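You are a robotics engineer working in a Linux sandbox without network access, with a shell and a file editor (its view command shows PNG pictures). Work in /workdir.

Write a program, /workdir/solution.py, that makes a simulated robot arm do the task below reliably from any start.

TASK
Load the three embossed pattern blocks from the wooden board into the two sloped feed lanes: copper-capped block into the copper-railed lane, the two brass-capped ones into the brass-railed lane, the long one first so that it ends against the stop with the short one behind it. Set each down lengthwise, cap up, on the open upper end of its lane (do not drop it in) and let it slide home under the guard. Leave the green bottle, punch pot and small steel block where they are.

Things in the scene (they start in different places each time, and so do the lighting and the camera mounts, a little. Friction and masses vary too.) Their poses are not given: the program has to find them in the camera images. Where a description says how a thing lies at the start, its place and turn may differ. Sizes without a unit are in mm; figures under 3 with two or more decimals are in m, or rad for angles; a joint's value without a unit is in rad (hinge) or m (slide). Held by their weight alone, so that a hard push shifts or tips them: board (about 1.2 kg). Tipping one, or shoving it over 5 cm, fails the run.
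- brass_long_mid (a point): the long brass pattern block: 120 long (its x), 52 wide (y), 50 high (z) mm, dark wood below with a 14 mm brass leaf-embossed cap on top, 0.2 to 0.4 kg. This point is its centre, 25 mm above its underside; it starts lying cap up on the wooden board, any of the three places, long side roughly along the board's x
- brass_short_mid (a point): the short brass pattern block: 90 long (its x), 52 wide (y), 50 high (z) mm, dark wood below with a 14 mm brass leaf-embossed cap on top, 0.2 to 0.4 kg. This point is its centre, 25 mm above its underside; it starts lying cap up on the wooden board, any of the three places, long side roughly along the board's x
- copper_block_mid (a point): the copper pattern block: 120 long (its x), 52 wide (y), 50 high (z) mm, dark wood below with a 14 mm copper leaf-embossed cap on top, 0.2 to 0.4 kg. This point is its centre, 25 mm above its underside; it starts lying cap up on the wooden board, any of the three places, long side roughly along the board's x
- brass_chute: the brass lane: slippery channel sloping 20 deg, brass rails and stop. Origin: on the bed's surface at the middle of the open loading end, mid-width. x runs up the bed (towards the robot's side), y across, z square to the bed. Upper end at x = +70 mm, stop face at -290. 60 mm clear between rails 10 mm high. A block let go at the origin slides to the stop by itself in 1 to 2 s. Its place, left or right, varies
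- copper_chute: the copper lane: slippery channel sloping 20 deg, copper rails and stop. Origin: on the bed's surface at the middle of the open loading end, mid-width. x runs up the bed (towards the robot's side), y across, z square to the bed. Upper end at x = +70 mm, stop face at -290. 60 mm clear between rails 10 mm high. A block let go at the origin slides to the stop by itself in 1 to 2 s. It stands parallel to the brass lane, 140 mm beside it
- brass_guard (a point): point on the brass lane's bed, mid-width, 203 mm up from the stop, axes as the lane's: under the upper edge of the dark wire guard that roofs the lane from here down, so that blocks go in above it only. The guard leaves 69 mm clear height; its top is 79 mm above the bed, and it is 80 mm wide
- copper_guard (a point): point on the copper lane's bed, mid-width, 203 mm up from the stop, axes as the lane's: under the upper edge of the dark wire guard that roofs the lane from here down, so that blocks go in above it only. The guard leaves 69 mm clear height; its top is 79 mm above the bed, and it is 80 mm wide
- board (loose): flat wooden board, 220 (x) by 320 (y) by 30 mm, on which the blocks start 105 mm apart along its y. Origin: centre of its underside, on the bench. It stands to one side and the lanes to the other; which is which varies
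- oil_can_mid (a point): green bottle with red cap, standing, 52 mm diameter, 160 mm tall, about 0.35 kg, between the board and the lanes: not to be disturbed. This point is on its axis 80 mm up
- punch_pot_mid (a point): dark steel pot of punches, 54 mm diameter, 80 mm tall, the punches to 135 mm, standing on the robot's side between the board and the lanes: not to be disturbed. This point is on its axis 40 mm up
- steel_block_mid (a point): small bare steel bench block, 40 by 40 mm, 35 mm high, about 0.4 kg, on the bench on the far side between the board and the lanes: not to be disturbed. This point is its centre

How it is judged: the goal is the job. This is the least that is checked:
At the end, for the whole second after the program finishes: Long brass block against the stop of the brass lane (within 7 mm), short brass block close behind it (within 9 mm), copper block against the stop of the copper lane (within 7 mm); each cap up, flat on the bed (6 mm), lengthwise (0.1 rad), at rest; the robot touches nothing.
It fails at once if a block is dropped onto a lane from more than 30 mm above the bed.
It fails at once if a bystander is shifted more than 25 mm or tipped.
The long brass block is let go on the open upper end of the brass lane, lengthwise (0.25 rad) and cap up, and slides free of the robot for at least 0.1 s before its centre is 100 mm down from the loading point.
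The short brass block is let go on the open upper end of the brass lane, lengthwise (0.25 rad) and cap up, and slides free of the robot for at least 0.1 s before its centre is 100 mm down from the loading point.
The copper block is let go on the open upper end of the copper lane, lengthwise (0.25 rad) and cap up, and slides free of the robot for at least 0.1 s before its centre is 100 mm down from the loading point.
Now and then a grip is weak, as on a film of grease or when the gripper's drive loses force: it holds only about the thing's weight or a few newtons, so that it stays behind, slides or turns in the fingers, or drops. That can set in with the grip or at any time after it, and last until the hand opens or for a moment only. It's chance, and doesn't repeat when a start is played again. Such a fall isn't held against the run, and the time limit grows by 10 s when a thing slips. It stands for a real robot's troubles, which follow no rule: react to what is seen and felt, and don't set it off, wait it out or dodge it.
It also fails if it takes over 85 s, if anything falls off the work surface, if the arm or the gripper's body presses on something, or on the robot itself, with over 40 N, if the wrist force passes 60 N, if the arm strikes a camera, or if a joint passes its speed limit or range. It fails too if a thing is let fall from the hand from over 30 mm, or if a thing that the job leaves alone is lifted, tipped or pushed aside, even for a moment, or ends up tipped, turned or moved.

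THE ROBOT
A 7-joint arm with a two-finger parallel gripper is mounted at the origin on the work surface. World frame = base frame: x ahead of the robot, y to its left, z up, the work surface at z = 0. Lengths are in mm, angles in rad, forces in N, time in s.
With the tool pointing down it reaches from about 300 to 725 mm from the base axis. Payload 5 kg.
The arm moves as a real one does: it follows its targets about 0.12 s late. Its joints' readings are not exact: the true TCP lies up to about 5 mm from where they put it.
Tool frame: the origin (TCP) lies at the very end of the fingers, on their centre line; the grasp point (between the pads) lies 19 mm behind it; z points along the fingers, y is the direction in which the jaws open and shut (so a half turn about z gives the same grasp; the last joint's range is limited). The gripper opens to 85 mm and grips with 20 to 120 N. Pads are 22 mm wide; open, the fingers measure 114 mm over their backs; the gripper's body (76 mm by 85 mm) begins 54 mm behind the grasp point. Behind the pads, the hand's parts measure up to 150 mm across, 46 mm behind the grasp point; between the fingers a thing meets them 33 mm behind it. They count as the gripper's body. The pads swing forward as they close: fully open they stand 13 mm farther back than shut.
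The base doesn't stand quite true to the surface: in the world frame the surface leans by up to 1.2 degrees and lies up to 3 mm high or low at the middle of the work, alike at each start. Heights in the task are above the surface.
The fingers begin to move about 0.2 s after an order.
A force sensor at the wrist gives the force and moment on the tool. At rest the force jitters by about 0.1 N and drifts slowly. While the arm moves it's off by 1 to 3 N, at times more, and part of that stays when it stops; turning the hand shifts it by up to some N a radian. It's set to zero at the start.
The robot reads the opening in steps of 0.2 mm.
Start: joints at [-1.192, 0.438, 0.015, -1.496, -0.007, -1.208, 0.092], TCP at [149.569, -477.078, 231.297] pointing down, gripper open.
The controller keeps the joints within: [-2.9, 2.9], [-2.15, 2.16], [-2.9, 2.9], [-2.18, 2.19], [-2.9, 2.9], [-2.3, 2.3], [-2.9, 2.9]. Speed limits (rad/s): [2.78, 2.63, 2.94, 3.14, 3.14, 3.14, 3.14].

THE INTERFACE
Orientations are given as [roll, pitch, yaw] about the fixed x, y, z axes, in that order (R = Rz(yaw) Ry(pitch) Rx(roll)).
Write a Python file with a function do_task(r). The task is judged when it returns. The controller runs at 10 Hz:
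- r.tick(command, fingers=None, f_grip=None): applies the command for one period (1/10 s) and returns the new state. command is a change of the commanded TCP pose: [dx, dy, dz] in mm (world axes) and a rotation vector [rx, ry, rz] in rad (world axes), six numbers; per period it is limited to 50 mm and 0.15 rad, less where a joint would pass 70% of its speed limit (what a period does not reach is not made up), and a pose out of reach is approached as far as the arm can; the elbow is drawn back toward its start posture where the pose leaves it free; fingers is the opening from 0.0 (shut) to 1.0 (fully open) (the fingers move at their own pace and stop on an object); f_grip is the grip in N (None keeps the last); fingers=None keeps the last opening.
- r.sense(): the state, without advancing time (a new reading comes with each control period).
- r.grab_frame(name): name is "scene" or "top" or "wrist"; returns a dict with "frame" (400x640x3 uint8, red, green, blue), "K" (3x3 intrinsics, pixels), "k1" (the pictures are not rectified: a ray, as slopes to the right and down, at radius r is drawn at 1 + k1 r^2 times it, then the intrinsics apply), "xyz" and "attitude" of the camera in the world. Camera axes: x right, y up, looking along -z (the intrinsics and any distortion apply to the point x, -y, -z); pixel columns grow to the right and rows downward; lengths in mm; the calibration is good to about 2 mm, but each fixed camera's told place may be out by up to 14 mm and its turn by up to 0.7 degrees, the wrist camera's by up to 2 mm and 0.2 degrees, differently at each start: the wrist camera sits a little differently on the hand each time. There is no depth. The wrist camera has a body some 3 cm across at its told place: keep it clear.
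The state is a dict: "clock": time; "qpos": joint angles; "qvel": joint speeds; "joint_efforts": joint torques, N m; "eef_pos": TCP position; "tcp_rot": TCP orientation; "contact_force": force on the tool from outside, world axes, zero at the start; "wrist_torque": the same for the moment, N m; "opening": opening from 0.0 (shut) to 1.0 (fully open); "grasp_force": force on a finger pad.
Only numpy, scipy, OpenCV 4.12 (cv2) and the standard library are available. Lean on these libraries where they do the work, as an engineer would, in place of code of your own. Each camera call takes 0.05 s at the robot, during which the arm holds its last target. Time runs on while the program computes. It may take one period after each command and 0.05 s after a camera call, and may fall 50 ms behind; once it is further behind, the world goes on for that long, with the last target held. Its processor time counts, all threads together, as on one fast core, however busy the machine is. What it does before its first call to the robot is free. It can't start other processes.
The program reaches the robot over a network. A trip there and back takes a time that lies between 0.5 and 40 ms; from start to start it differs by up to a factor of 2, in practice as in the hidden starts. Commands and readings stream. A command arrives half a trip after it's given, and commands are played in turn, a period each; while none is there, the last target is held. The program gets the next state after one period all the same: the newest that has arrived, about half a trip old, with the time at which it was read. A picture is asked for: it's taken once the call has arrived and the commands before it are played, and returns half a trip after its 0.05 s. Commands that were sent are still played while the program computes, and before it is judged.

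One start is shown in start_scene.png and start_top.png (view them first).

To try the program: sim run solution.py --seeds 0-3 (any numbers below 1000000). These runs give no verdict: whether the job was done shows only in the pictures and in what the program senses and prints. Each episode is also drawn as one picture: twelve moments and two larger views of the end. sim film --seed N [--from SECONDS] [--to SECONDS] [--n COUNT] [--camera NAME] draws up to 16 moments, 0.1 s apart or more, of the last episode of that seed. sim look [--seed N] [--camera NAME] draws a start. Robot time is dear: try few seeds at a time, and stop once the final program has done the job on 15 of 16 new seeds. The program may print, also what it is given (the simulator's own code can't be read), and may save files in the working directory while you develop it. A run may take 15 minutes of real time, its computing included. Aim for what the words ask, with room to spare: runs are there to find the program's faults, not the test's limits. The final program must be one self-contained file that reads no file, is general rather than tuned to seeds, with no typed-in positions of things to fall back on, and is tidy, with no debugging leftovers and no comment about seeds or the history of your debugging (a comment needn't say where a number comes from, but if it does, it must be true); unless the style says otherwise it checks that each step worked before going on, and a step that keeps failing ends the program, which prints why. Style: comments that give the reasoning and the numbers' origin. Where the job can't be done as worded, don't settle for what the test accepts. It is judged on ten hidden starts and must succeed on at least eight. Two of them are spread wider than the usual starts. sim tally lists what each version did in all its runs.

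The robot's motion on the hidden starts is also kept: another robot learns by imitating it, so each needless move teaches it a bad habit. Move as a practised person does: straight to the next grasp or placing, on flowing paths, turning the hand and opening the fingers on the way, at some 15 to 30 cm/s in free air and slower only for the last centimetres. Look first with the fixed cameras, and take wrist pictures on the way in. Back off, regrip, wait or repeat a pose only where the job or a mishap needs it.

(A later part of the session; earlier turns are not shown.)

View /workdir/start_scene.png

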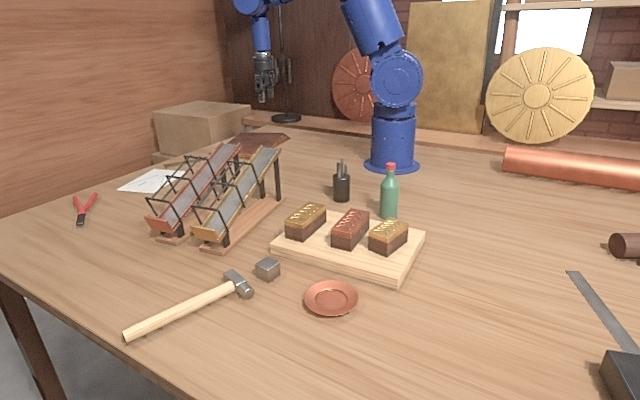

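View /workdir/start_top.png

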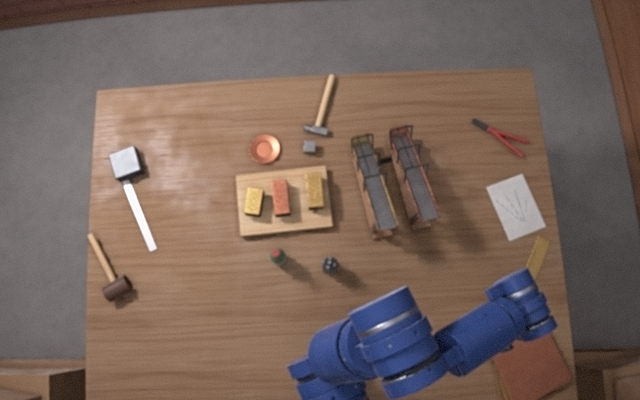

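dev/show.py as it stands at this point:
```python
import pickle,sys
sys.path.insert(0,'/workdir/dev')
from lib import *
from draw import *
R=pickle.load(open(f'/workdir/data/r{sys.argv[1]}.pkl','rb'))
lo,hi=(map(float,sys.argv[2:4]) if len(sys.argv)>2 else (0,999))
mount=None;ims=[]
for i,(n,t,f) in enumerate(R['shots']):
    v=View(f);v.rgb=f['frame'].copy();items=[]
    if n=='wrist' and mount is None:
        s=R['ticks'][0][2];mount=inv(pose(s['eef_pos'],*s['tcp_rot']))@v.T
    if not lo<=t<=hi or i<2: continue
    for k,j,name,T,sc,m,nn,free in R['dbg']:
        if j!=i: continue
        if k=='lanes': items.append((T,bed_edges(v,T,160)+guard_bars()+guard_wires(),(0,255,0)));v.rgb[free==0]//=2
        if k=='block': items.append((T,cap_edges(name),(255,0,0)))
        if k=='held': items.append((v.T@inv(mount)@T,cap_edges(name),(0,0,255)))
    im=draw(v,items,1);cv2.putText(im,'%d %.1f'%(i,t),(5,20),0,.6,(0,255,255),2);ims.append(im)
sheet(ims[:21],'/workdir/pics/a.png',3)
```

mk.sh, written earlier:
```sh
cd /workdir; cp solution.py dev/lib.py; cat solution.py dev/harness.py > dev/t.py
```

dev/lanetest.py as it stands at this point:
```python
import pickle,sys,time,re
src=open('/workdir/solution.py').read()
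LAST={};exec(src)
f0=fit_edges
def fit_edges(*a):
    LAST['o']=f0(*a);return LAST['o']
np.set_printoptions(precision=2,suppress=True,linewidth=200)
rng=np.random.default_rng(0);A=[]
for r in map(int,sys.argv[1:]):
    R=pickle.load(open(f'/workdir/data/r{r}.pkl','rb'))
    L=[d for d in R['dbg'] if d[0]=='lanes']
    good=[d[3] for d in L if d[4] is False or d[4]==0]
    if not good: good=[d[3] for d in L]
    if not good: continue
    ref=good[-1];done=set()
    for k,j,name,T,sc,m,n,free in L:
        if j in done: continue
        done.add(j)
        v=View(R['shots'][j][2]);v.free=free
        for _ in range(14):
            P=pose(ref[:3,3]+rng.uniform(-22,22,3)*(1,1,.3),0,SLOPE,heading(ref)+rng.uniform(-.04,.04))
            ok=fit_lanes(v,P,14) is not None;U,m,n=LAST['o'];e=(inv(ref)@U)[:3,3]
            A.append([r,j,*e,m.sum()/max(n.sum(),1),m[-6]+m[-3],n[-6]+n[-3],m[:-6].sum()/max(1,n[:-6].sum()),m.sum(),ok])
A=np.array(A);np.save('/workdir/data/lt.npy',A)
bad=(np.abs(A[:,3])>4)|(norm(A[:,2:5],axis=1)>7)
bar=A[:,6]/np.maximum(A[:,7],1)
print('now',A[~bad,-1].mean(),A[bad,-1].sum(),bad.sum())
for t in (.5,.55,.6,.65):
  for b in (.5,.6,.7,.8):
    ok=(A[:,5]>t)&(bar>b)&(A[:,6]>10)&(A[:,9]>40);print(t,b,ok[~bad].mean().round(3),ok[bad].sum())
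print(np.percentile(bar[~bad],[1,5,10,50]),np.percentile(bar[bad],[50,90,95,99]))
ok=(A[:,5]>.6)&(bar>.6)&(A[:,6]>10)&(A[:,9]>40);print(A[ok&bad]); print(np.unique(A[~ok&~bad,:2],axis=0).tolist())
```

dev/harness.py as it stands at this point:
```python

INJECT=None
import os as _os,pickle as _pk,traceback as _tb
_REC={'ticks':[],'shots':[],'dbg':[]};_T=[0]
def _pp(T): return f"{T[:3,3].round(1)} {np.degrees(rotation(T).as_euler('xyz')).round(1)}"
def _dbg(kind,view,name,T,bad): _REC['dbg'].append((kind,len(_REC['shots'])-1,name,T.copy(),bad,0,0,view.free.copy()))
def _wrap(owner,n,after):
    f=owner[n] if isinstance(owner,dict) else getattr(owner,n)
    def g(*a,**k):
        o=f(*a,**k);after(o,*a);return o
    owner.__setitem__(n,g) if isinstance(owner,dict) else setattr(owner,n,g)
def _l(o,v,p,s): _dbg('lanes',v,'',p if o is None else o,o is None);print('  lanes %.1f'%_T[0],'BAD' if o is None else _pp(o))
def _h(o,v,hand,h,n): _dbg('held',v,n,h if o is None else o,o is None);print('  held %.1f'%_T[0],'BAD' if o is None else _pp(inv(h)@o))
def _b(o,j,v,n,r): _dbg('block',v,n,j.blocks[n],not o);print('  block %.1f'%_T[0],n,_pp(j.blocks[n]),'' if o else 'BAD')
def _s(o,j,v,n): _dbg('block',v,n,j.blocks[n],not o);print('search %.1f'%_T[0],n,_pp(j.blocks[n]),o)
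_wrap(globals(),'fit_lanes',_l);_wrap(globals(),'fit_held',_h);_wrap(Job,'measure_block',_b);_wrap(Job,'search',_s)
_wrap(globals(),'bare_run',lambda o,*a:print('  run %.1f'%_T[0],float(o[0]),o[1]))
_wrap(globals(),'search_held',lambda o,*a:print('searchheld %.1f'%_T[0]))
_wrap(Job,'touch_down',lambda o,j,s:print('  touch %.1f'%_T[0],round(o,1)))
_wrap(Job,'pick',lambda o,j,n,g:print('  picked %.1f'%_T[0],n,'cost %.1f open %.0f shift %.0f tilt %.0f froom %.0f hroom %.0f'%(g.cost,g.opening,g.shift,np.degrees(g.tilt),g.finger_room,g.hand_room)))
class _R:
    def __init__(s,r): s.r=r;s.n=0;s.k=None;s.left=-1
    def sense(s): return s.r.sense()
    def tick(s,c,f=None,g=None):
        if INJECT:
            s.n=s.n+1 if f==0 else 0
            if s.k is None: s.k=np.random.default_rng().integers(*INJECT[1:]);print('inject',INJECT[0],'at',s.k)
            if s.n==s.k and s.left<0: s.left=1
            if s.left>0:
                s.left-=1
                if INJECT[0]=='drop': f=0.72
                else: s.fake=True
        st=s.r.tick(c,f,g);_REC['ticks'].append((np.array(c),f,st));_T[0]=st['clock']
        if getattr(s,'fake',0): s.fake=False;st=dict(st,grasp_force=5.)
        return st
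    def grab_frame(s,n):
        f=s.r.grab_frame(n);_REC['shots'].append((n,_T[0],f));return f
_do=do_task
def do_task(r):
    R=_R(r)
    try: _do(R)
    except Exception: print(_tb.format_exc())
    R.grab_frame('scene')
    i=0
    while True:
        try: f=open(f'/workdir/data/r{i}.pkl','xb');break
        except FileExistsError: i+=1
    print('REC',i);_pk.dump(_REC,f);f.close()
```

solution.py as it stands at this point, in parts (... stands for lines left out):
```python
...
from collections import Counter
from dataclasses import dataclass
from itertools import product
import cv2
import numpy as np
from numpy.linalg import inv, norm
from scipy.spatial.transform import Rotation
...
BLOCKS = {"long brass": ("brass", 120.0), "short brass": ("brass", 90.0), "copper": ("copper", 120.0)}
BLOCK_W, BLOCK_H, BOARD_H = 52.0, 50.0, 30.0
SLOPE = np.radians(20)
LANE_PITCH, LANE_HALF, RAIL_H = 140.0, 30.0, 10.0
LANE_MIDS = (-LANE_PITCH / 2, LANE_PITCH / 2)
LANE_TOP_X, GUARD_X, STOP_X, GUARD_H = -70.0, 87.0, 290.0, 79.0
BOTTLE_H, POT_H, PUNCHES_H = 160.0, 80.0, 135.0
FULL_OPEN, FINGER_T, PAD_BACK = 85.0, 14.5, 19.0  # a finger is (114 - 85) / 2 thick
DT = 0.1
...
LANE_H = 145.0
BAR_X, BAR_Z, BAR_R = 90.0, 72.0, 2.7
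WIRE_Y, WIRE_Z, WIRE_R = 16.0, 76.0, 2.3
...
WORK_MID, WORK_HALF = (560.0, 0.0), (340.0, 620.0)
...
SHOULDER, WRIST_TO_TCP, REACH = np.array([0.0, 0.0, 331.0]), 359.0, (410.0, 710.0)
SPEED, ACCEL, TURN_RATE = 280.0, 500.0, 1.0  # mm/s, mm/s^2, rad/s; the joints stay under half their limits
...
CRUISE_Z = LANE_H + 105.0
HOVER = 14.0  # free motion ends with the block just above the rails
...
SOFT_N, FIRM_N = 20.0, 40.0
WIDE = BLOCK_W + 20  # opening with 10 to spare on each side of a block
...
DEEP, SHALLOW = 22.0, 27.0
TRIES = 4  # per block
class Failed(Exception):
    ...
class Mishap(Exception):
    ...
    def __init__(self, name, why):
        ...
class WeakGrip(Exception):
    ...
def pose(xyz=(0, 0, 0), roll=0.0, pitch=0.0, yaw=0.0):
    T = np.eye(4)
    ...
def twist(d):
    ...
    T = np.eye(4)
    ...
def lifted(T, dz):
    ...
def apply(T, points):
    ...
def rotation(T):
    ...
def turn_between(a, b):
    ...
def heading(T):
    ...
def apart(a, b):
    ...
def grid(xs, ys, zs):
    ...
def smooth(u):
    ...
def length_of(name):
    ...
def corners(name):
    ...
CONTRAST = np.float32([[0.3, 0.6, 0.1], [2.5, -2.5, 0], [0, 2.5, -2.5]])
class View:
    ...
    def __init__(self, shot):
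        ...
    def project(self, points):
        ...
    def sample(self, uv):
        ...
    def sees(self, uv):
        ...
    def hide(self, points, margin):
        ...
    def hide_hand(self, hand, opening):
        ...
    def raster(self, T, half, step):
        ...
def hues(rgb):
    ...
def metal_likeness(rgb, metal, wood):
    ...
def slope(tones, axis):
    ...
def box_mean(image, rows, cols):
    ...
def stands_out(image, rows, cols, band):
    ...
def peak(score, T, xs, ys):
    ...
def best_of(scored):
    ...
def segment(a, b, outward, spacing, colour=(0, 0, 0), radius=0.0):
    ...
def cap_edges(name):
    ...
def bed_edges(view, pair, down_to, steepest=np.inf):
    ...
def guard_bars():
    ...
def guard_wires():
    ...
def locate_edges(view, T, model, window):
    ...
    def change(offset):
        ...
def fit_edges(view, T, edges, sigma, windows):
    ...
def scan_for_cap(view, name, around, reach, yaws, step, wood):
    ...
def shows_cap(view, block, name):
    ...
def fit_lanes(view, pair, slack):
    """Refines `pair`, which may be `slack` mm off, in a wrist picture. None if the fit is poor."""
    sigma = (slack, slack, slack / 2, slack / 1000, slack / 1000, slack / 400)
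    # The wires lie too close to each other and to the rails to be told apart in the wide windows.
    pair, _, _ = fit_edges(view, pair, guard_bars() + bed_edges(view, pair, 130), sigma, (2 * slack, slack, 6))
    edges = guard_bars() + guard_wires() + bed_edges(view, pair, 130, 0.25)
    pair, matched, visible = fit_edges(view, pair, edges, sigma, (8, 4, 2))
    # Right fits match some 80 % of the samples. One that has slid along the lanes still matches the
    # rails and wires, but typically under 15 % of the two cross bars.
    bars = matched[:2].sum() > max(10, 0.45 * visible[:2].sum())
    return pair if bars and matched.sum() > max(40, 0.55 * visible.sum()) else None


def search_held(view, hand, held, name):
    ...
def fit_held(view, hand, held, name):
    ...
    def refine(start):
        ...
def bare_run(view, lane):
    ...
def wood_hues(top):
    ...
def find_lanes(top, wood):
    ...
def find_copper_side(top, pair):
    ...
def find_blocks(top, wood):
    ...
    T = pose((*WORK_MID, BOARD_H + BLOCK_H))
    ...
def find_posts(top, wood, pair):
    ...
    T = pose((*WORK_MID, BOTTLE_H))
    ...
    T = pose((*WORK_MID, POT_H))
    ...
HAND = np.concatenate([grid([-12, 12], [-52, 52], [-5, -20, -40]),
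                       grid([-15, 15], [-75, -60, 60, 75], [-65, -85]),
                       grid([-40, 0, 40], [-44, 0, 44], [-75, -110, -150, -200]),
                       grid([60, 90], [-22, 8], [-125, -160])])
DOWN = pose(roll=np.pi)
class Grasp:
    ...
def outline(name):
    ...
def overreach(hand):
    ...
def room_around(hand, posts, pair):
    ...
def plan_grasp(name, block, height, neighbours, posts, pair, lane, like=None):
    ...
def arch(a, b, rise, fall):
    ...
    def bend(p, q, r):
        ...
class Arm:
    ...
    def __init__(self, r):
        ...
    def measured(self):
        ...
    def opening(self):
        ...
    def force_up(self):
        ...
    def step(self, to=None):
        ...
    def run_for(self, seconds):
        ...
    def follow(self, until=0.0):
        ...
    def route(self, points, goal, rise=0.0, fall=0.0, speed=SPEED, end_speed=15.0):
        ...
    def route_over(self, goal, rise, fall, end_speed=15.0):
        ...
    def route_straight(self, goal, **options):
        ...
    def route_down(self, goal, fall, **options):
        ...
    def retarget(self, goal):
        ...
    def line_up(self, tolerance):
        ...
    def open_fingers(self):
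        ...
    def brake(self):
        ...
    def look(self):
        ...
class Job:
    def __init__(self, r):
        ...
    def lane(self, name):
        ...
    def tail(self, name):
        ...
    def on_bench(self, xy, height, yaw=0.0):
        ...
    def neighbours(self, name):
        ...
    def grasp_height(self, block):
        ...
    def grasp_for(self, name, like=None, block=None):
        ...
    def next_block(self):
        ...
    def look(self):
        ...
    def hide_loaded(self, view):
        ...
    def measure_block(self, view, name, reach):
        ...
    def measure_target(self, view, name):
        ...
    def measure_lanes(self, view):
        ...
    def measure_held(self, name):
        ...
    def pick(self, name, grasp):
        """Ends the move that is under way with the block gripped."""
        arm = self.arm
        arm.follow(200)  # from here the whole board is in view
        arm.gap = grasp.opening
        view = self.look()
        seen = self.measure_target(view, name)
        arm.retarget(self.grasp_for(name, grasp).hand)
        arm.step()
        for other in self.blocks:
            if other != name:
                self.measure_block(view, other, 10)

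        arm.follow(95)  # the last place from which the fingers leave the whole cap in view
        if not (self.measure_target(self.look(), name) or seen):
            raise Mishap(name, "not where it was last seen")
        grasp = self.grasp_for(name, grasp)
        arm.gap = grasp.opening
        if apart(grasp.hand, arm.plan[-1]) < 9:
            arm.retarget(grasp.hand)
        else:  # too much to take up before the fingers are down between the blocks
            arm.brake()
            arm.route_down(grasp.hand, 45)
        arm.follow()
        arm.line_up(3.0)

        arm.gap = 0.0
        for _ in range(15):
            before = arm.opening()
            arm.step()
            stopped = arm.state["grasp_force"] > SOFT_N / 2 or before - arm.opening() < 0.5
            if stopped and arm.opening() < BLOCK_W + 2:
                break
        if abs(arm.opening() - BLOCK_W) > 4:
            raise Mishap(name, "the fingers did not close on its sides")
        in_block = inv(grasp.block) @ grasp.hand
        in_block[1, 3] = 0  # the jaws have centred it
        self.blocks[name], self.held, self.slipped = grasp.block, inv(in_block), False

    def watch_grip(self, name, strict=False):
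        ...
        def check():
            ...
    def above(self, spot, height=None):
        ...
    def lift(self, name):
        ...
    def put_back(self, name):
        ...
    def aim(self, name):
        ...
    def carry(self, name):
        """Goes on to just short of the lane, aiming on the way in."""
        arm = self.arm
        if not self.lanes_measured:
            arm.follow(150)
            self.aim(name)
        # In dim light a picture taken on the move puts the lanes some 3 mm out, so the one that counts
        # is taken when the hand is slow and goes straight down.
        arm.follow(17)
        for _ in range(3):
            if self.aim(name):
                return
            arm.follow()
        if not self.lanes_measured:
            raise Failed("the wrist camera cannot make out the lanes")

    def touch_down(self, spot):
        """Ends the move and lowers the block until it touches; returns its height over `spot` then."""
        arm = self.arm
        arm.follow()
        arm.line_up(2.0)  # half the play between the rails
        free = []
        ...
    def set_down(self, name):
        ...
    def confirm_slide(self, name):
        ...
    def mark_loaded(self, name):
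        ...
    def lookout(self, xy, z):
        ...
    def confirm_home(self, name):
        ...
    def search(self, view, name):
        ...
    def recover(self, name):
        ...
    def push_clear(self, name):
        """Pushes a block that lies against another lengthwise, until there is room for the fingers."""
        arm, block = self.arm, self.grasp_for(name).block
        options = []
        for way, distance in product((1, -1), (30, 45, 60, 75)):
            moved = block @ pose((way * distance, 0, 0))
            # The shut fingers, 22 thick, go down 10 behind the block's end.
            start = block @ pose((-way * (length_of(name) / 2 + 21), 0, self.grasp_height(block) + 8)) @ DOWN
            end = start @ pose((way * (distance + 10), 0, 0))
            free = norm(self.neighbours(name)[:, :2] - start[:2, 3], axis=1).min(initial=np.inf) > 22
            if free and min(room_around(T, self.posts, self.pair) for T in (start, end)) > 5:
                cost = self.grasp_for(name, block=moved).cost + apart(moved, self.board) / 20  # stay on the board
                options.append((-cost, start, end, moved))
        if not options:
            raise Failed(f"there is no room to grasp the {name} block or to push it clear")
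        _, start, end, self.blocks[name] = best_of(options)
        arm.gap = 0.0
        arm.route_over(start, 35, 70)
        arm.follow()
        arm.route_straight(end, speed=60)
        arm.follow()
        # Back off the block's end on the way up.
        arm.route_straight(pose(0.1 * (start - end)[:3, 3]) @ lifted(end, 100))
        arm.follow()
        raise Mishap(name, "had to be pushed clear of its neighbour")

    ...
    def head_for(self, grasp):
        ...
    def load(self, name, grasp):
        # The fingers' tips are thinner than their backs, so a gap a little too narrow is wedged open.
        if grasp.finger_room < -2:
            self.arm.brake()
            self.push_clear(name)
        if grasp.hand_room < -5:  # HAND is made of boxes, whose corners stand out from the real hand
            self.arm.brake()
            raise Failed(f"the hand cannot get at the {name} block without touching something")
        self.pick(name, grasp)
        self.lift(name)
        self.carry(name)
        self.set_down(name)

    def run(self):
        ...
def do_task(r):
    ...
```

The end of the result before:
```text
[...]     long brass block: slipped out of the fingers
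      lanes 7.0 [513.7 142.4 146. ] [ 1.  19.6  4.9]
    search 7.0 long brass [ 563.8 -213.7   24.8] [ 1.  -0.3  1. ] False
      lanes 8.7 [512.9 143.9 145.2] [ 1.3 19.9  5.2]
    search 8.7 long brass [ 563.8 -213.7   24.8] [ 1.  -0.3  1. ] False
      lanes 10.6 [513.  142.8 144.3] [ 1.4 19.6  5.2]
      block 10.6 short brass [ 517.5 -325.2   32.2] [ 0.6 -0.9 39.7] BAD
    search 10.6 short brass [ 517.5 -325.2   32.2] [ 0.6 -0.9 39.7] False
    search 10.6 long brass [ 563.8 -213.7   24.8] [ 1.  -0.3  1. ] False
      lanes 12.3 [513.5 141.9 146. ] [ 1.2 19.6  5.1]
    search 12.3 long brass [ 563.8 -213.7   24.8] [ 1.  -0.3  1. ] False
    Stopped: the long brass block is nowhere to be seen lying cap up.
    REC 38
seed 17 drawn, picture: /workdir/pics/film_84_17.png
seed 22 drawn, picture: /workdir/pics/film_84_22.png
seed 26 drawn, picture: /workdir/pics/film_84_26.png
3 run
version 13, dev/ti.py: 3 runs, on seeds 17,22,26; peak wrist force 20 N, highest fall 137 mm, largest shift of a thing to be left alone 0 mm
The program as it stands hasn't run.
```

```bash
cd /workdir && grep -A48 'seed 17: ran' dev/o1.txt | grep -v 'lanes.*BAD' | head -30; python3 dev/show.py 37 6 16; cp pics/a.png pics/b.png; python3 dev/show.py 38 6 16
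```

View /workdir/pics/b.png

View /workdir/pics/a.png

```text
seed 17: ran (15.19 s, 0.36 s of it while the program computed)
  peaks (forces smoothed over 0.04 s; joint_speed as a share of its limit): {'wrist_N': 20.33, 'joint_speed': 0.27}
  printed:
    inject drop at 13
      block 2.1 long brass [ 490.3 -312.2   26.7] [-0.  0.  5.] 
      block 2.2 copper [ 512.2 -191.7   30.7] [ -0.   -0.  -10.2] 
      block 2.2 short brass [ 444.4 -419.4   24.5] [  0.    0.  -20.5] 
      block 2.6 long brass [ 488.9 -312.    24.1] [-0.   0.   4.8] 
      picked 3.7 long brass cost 0.3 open 72 shift 0 tilt 10 froom 49 hroom 208
      held 4.7 [0.6 0.4 0.4] [-0.  -0.1 -0. ]
    long brass block: slipped out of the fingers
      block 6.7 copper [ 513.3 -187.8   28.2] [-0.  -0.  -6.9] 
      block 6.7 short brass [ 445.5 -418.8   23.4] [ -0.    0.  -20.7] 
    search 6.7 long brass [ 483.5 -249.8   24.8] [-0.  -1.6  4.8] True
      block 7.9 long brass [ 483.2 -250.2   24.5] [-0.  -1.6  4.7] 
      block 8.0 copper [ 513.  -188.3   27.8] [-0.  -0.  -7.2] 
      block 8.0 short brass [ 444.4 -420.4   22.3] [ -0.    0.  -20.6] 
      block 8.4 long brass [ 482.3 -250.5   25.1] [-0.  -1.6  4.6] 
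      picked 9.5 long brass cost 16.1 open 63 shift -36 tilt 10 froom 3 hroom 147
      held 10.5 [-0.4  0.8 -0.6] [-0.   0.7  0.4]
      held 11.9 [-1.1  0.2  1. ] [-0.  -0.4  0.4]
      held 12.8 [ 0.1 -0.1 -0.3] [ 0.   0.5 -0. ]
      held 13.2 [0.  0.7 0.2] [0.  0.  0.8]
      held 13.6 [-0.   0.   0.1] [ 0.  -0.1  0.1]
```

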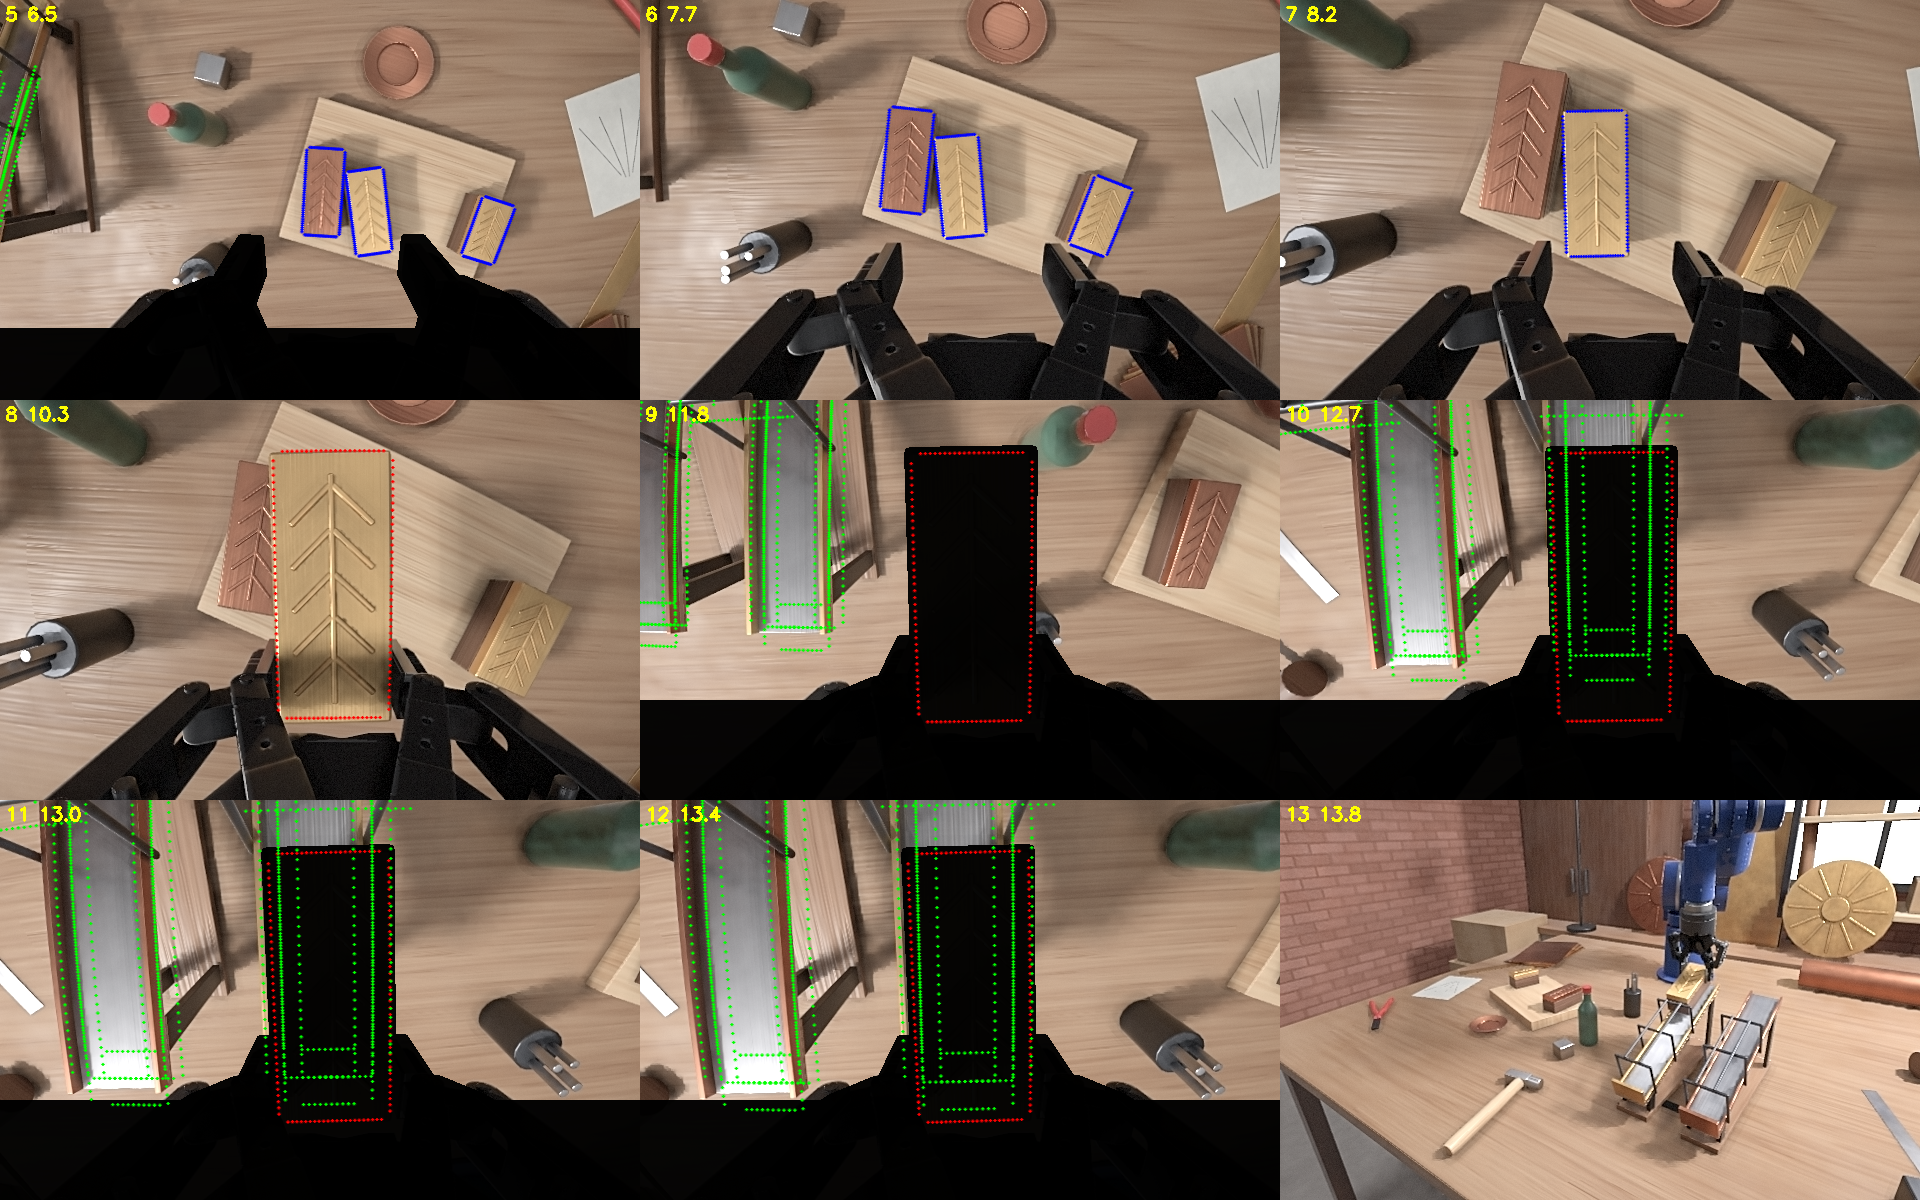

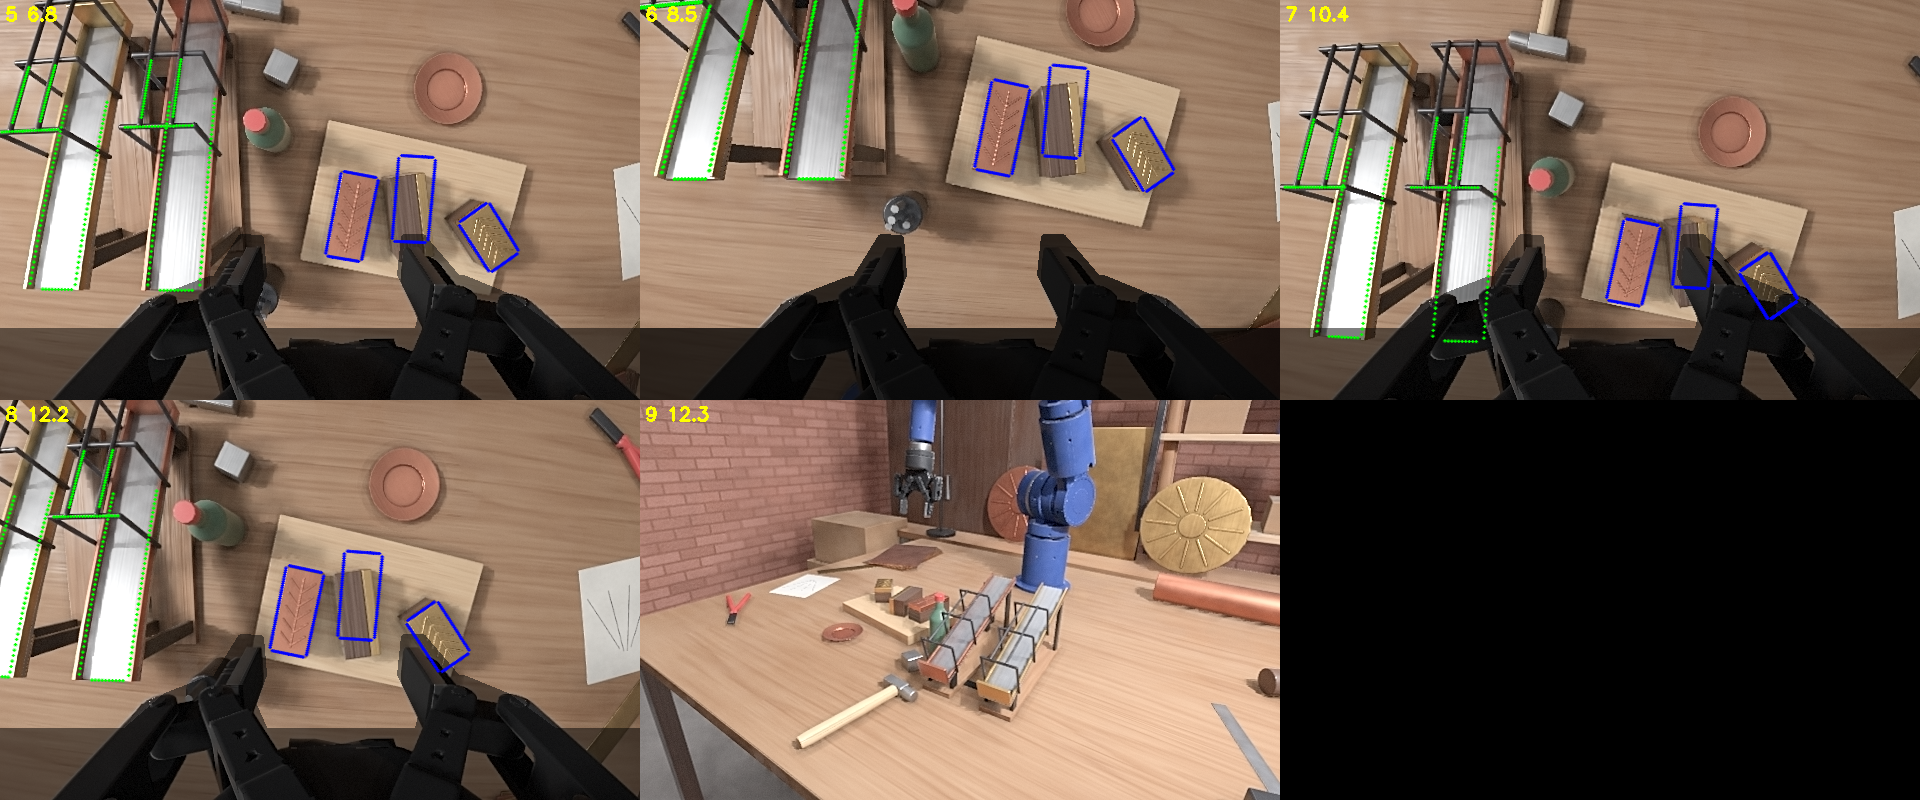

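```bash
cd /workdir && python3 - <<'E'
s=open('solution.py').read()
def rep(a,b):
    global s
    assert s.count(a)==1,a
    s=s.replace(a,b)
rep('''    edges = guard_bars() + guard_wires() + bed_edges(view, pair, 130, 0.25)
''','''    edges = guard_bars() + guard_wires() + bed_edges(view, pair, 130, 0.25)
    crosswise = np.array([edge[0, 4] > 0.5 for edge in edges])  # the bars and the beds' upper ends
''')
rep('''    # rails and wires, but typically under 15 % of the two cross bars.
    bars = matched[:2].sum() > max(10, 0.45 * visible[:2].sum())
    return pair if bars and matched.sum() > max(40, 0.55 * visible.sum()) else None
''','''    # rails and wires, but few of the edges that run crosswise.
    pinned = matched[crosswise].sum() > max(6, 0.5 * visible[crosswise].sum())
    return pair if pinned and matched.sum() > max(35, 0.55 * visible.sum()) else None
''')
rep('''        for _ in range(3):
            if self.aim(name):
                return
            arm.follow()
        if not self.lanes_measured:
            raise Failed("the wrist camera cannot make out the lanes")
''','''        if self.aim(name):
            return
        arm.follow()
        if self.aim(name) or self.lanes_measured:
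            return
        arm.route_straight(lifted(arm.target, 80))  # from higher up the block hides less
        arm.follow()
        arm.run_for(0.2)
        if not self.measure_lanes(self.measure_held(name)):
            raise Failed("the wrist camera cannot make out the lanes")
        arm.route_down(self.above(self.lane(name)), 32, end_speed=22)
''')
open('solution.py','w').write(s)
E
cat > dev/lanetest.py <<'E'
import pickle,sys,time,re
exec(open('/workdir/solution.py').read())
f0=fit_edges;LAST={}
def fit_edges(*a):
    LAST['o']=f0(*a);return LAST['o']
np.set_printoptions(precision=2,suppress=True,linewidth=200)
rng=np.random.default_rng(0);A=[]
for r in map(int,sys.argv[1:]):
    R=pickle.load(open(f'/workdir/data/r{r}.pkl','rb'))
    L=[d for d in R['dbg'] if d[0]=='lanes']
    good=[d[3] for d in L if d[4] is False or d[4]==0]
    if r==37: good=[pose((533.6,304.2,148),*np.radians((.9,19.7,-2.05)))]
    if not good: good=[d[3] for d in L]
    if not good: continue
    ref=good[-1];done=set()
    for k,j,name,T,sc,m,n,free in L:
        if j in done: continue
        done.add(j)
        v=View(R['shots'][j][2]);v.free=free
        for _ in range(14):
            P=pose(ref[:3,3]+rng.uniform(-22,22,3)*(1,1,.3),0,SLOPE,heading(ref)+rng.uniform(-.04,.04))
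            ok=fit_lanes(v,P,14) is not None;U,m,n=LAST['o'];e=(inv(ref)@U)[:3,3]
            A.append([r,j,*e,m.sum()/max(n.sum(),1),m.sum(),ok])
A=np.array(A)
bad=(np.abs(A[:,3])>4)|(norm(A[:,2:5],axis=1)>7);ok=A[:,-1]>0
print('accepted good',ok[~bad].mean(),'bad',ok[bad].sum(),bad.sum());print(A[ok&bad]); print(np.unique(A[~ok&~bad,:2],axis=0).tolist())
for j in range(9,13): print(A[(A[:,0]==37)&(A[:,1]==j)][:5])
E
python3 dev/lanetest.py $(seq 6 13) $(seq 20 39)
```

```text
accepted good 0.9111457521434139 bad 34 355
[[ 13.     5.     1.78  -2.68  -7.74   0.75 114.     1.  ]
 [ 32.     5.     1.48   4.29   1.27   0.74 129.     1.  ]
 [ 32.     5.     1.43   4.48   1.45   0.75 130.     1.  ]
 [ 32.     5.     1.47   4.28   1.26   0.73 127.     1.  ]
 [ 32.     5.     1.56   4.11   1.09   0.74 129.     1.  ]
 [ 32.     5.     1.36   4.67   1.64   0.75 131.     1.  ]
 [ 32.     5.     1.45   4.39   1.38   0.74 129.     1.  ]
 [ 32.     5.     1.45   4.33   1.32   0.73 127.     1.  ]
 [ 32.     5.     1.4    4.54   1.53   0.75 130.     1.  ]
 [ 32.     5.     1.41   4.49   1.46   0.74 128.     1.  ]
 [ 32.     5.     1.4    4.53   1.52   0.75 130.     1.  ]
 [ 32.     5.     1.51   4.18   1.18   0.74 128.     1.  ]
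 [ 32.     5.     1.4    4.48   1.47   0.74 129.     1.  ]
 [ 32.     5.     1.57   4.05   1.03   0.74 128.     1.  ]
 [ 32.     5.     1.4    4.56   1.54   0.75 131.     1.  ]
 [ 36.     5.     2.15   5.59   1.45   0.64  72.     1.  ]
 [ 36.     5.     2.06   5.83   1.69   0.63  71.     1.  ]
 [ 36.     5.     2.09   5.59   1.47   0.64  72.     1.  ]
 [ 36.     5.     1.89   6.31   2.17   0.64  72.     1.  ]
 [ 36.     5.     2.5    4.27  -0.03   0.58  66.     1.  ]
 [ 37.    10.     6.03  -8.88  17.09   0.79  38.     1.  ]
 [ 37.    10.     5.35  -6.98  13.58   0.79  38.     1.  ]
 [ 37.    10.     4.32  -6.31  11.96   0.76  37.     1.  ]
 [ 37.    11.     6.61  -9.42  15.48   0.79  38.     1.  ]
 [ 37.    11.     7.1   -9.86  16.33   0.81  38.     1.  ]
 [ 37.    11.     5.76  -8.11  13.19   0.77  36.     1.  ]
 [ 37.    12.     5.4   -7.63  11.91   0.79  37.     1.  ]
 [ 37.    12.     6.13  -8.86  14.03   0.79  37.     1.  ]
 [ 38.     7.    -1.1   -7.27   5.11   0.67 127.     1.  ]
 [ 38.     7.    -0.49  -4.17   1.71   0.63 120.     1.  ]
 [ 38.     7.    -1.13  -7.4    5.31   0.67 127.     1.  ]
 [ 38.     7.    -0.26  -4.75   2.29   0.64 121.     1.  ]
 [ 38.     7.    -1.24  -7.24   5.18   0.67 127.     1.  ]
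 [ 38.     7.    -1.18  -7.5    5.45   0.68 129.     1.  ]]
[[7.0, 5.0], [9.0, 5.0], [9.0, 6.0], [9.0, 16.0], [11.0, 5.0], [11.0, 6.0], [20.0, 6.0], [22.0, 5.0], [25.0, 5.0], [25.0, 12.0], [27.0, 5.0], [28.0, 6.0], [29.0, 6.0], [29.0, 11.0], [30.0, 7.0], [31.0, 5.0], [31.0, 10.0], [32.0, 19.0], [33.0, 5.0], [33.0, 11.0], [33.0, 20.0], [34.0, 20.0], [36.0, 5.0], [37.0, 5.0], [37.0, 10.0], [37.0, 12.0]]
[[37.    9.    0.08 -2.37  3.31  0.93 76.    1.  ]
 [37.    9.   -0.09 -1.4   2.19  0.94 77.    1.  ]
 [37.    9.   -0.12 -1.23  2.    0.94 78.    1.  ]
 [37.    9.    0.01 -1.99  2.88  0.94 77.    1.  ]
 [37.    9.    0.34 -3.85  5.02  0.94 77.    1.  ]]
[[37.   10.    6.03 -8.88 17.09  0.79 38.    1.  ]
 [37.   10.    2.23 -0.85  1.79  0.83 43.    1.  ]
 [37.   10.   -2.03  1.35 -1.43  0.79 56.    1.  ]
 [37.   10.   -2.17  2.1  -3.56  0.71 51.    0.  ]
 [37.   10.   -2.01  2.34 -4.14  0.72 52.    1.  ]]
[[ 37.    11.     2.53  -1.16   1.4    0.88  45.     1.  ]
 [ 37.    11.     1.96  -1.07   1.93   0.88  45.     1.  ]
 [ 37.    11.     0.98  -0.32   0.32   0.8   41.     1.  ]
 [ 37.    11.     6.61  -9.42  15.48   0.79  38.     1.  ]
 [ 37.    11.   -24.51   0.08   0.07   0.43  33.     0.  ]]
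[[37.   12.    2.13 -0.98  1.2   0.86 43.    1.  ]
 [37.   12.   -5.59 -1.54  2.08  0.81 35.    0.  ]
 [37.   12.    2.12 -1.09  0.94  0.8  40.    1.  ]
 [37.   12.    1.39 -0.71  1.21  0.88 45.    1.  ]
 [37.   12.    5.4  -7.63 11.91  0.79 37.    1.  ]]
```

```bash
cd /workdir && python3 - <<'E'
s=open('solution.py').read()
def rep(a,b):
    global s
    assert s.count(a)==1,a
    s=s.replace(a,b)
rep('''    crosswise = np.array([edge[0, 4] > 0.5 for edge in edges])  # the bars and the beds' upper ends
''','')
rep('''    # rails and wires, but few of the edges that run crosswise.
    pinned = matched[crosswise].sum() > max(6, 0.5 * visible[crosswise].sum())
    return pair if pinned and matched.sum() > max(35, 0.55 * visible.sum()) else None
''','''    # rails and wires, but typically under 15 % of the two cross bars. These also fix the distance.
    bars = matched[:2].sum() > max(10, 0.45 * visible[:2].sum())
    return pair if bars and matched.sum() > max(40, 0.55 * visible.sum()) else None
''')
rep('''        if self.aim(name) or self.lanes_measured:
            return
        arm.route_straight(lifted(arm.target, 80))  # from higher up the block hides less
        arm.follow()
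''','''        if self.aim(name) or self.loaded:  # loading an earlier block has proved the last measurement
            return
        # With the block gripped near its rear end, the guards only come into view from higher up and ahead.
        arm.route_straight(self.above(self.lane(name) @ pose((40, 0, 0)), 120))
        arm.follow()
''')
open('solution.py','w').write(s)
E
sh dev/mk.sh && sed 's/^INJECT=None/INJECT=("drop",13,14)/' dev/t.py > dev/ti.py && sim run dev/ti.py --seeds 17 > dev/o1.txt; grep -vE '^ +(block|held|run).*[^D]$|lanes.*BAD' dev/o1.txt
# force a push: demand more finger room than there is
sed 's/if grasp.finger_room < -2:/if grasp.finger_room < 13:/' dev/t.py > dev/tp.py; sim run dev/tp.py --seeds 26 > dev/o2.txt; grep -vE '^ +(block|held|run).*[^D]$|lanes.*BAD' dev/o2.txt
```

```text
seed 17: ran (40.21 s, 0.22 s of it while the program computed)
  peaks (forces smoothed over 0.04 s; joint_speed as a share of its limit): {'wrist_N': 31.63, 'joint_speed': 0.27}
  printed:
    inject drop at 13
      picked 3.7 long brass cost 0.3 open 72 shift 0 tilt 10 froom 49 hroom 208
    long brass block: slipped out of the fingers
    search 6.7 long brass [ 483.5 -251.    24.8] [-0.  -1.6  5.6] True
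      picked 9.3 long brass cost 14.5 open 63 shift -36 tilt 10 froom 4 hroom 149
      lanes 14.6 [533.6 304.5 147.7] [ 1.2 19.5 -2. ]
      touch 17.1 -1.6
      picked 22.0 short brass cost 0.6 open 72 shift 0 tilt 10 froom 160 hroom 307
      lanes 25.9 [533.9 304.1 147.7] [ 1.1 19.6 -2. ]
      touch 27.7 -2.3
      picked 31.7 copper cost 1.2 open 72 shift 0 tilt 20 froom 160 hroom 94
      lanes 35.2 [533.7 304.3 146.4] [ 1.3 19.5 -1.9]
      touch 36.9 -0.9
    All three blocks are loaded.
    REC 40
seed 17 drawn, picture: /workdir/pics/film_85_17.png
1 run
seed 26: stopped at 3.71 s: the force at the wrist passed 60 N (3.71 s, 0.11 s of it while the program computed)
  peaks (forces smoothed over 0.04 s; joint_speed as a share of its limit): {'wrist_N': 78.46, 'joint_speed': 0.17}
seed 26 drawn, picture: /workdir/pics/film_86_26.png
1 run
```

```bash
cd /workdir && sim film --seed 26 --from 2.2 --to 3.7 --n 8 --camera wrist
```

View /workdir/pics/film_86_26.png

```text
picture: /workdir/pics/part_2_26.png
```

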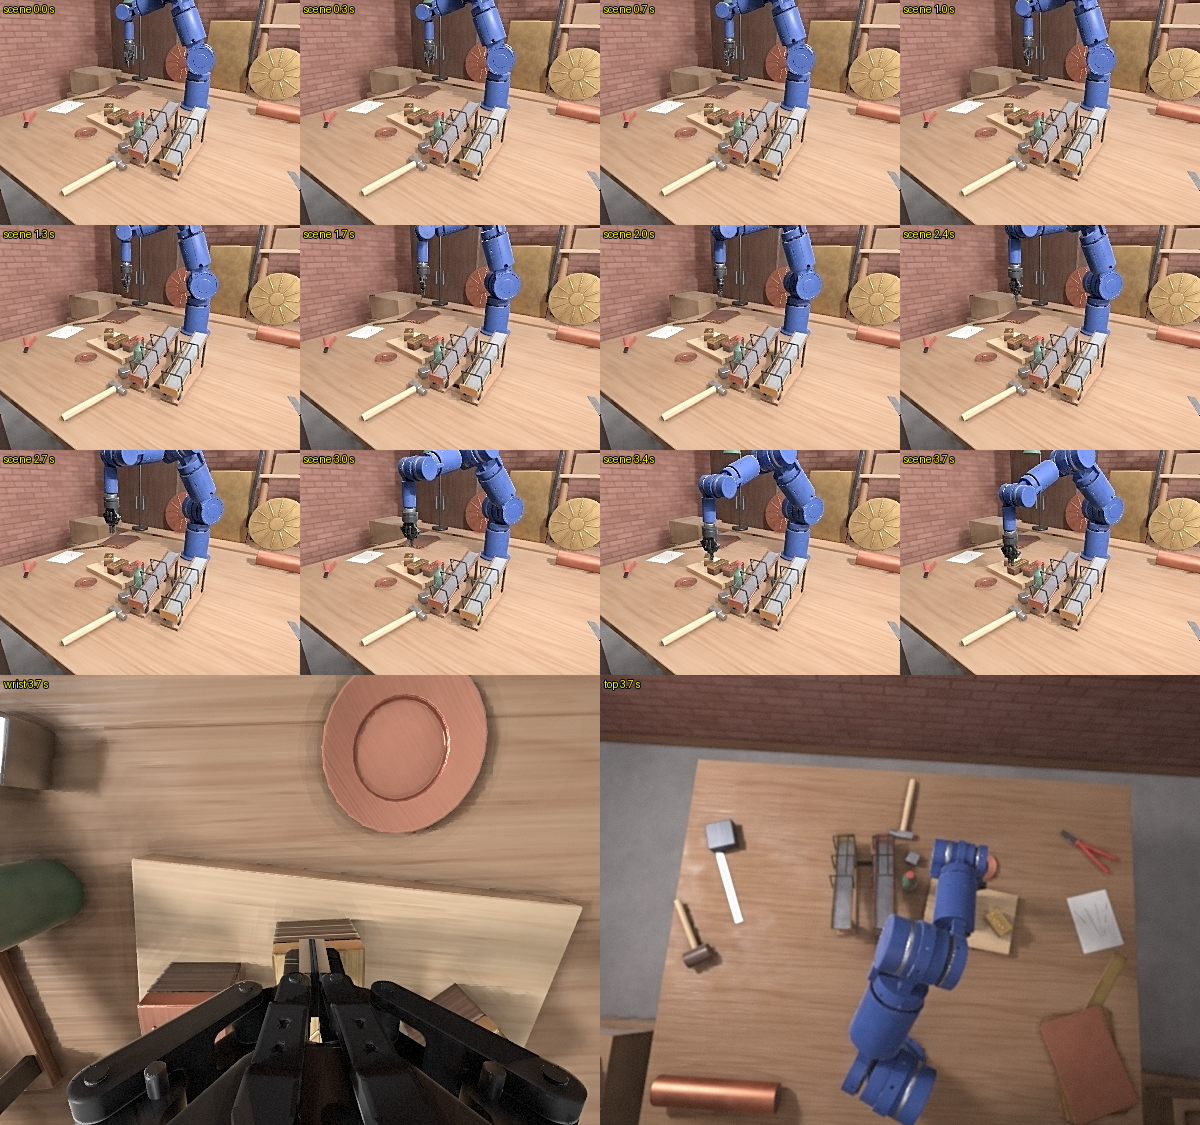

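```bash
cd /workdir && python3 - <<'E'
s=open('solution.py').read()
def rep(a,b):
    global s
    assert s.count(a)==1,a
    s=s.replace(a,b)
rep('''        # The fingers' tips are thinner than their backs, so a gap a little too narrow is wedged open.
        if grasp.finger_room < -2:
            self.arm.brake()
            self.push_clear(name)
        if grasp.hand_room < -5:  # HAND is made of boxes, whose corners stand out from the real hand
            self.arm.brake()
            raise Failed(f"the hand cannot get at the {name} block without touching something")
        self.pick''','''        self.pick''')
rep('''        grasp = self.grasp_for(name, grasp)
        arm.gap = grasp.opening
''','''        grasp = self.grasp_for(name, grasp)
        # The fingers' tips are thinner than their backs, so a gap a little too narrow is wedged open.
        if grasp.finger_room < -2:
            arm.brake()
            self.push_clear(name)
            raise Mishap(name, "had to be pushed clear of its neighbour")
        if grasp.hand_room < -5:  # HAND is made of boxes, whose corners stand out from the real hand
            arm.brake()
            raise Failed(f"the hand cannot get at the {name} block without touching something")
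        arm.gap = grasp.opening
''')
rep('''        arm.follow()
        raise Mishap(name, "had to be pushed clear of its neighbour")

''','''        arm.follow()

''')
rep('''        arm.gap = 0.0
        arm.route_over(start, 35, 70)
        arm.follow()
''','''        arm.gap = 0.0
        arm.route_over(start, 35, 70)
        arm.follow()
''')
open('solution.py','w').write(s)
E
sh dev/mk.sh; sed 's/if grasp.finger_room < -2:/if grasp.finger_room < 13:/' dev/t.py > dev/tp.py; sim run dev/tp.py --seeds 26 > dev/o2.txt; grep -vE '^ +(held|run).*[^D]$|lanes.*BAD' dev/o2.txt
```

```text
seed 26: ran (28.47 s, 0.13 s of it while the program computed)
  peaks (forces smoothed over 0.04 s; joint_speed as a share of its limit): {'wrist_N': 20.47, 'joint_speed': 0.35}
  printed:
      block 2.3 long brass [ 564.6 -210.9   30.1] [0.  0.  1.4] 
      block 2.4 copper [ 533.5 -127.3   26.4] [-0.  0. -2.] 
      block 2.4 short brass [ 519.5 -329.    28.1] [ 0.   0.  39.3] 
      block 2.9 long brass [ 563.8 -213.5   24.4] [0.  0.  0.8] 
      picked 4.0 long brass cost 0.2 open 68 shift 0 tilt 10 froom 12 hroom 118
      lanes 7.1 [513.3 144.2 143. ] [ 1.4 19.4  5.1]
      touch 9.0 -1.9
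      block 11.0 copper [ 534.4 -128.4   26.4] [ 1.4 -0.4 -5.5] 
      block 11.1 short brass [ 521.8 -320.7   28.3] [ 0.7 -1.3 39.3] 
      block 11.6 copper [ 532.5 -128.7   24.2] [ 1.4 -0.5 -2.8] 
      picked 12.7 copper cost 0.2 open 72 shift 0 tilt 10 froom 112 hroom 70
      lanes 14.9 [513.4 143.7 143.2] [ 1.6 19.5  5.1]
      touch 16.4 0.2
      block 18.6 short brass [ 519.8 -332.5   28.6] [ 0.6 -1.3 41.3] 
      block 19.2 short brass [ 515.1 -333.6   24.3] [ 0.7 -1.3 40.2] 
      picked 20.3 short brass cost 1.2 open 72 shift 0 tilt 10 froom 160 hroom 237
      lanes 23.7 [513.5 144.4 143. ] [ 1.4 19.3  5.1]
      touch 25.4 -2.2
    All three blocks are loaded.
    REC 41
seed 26 drawn, picture: /workdir/pics/film_87_26.png
1 run
```

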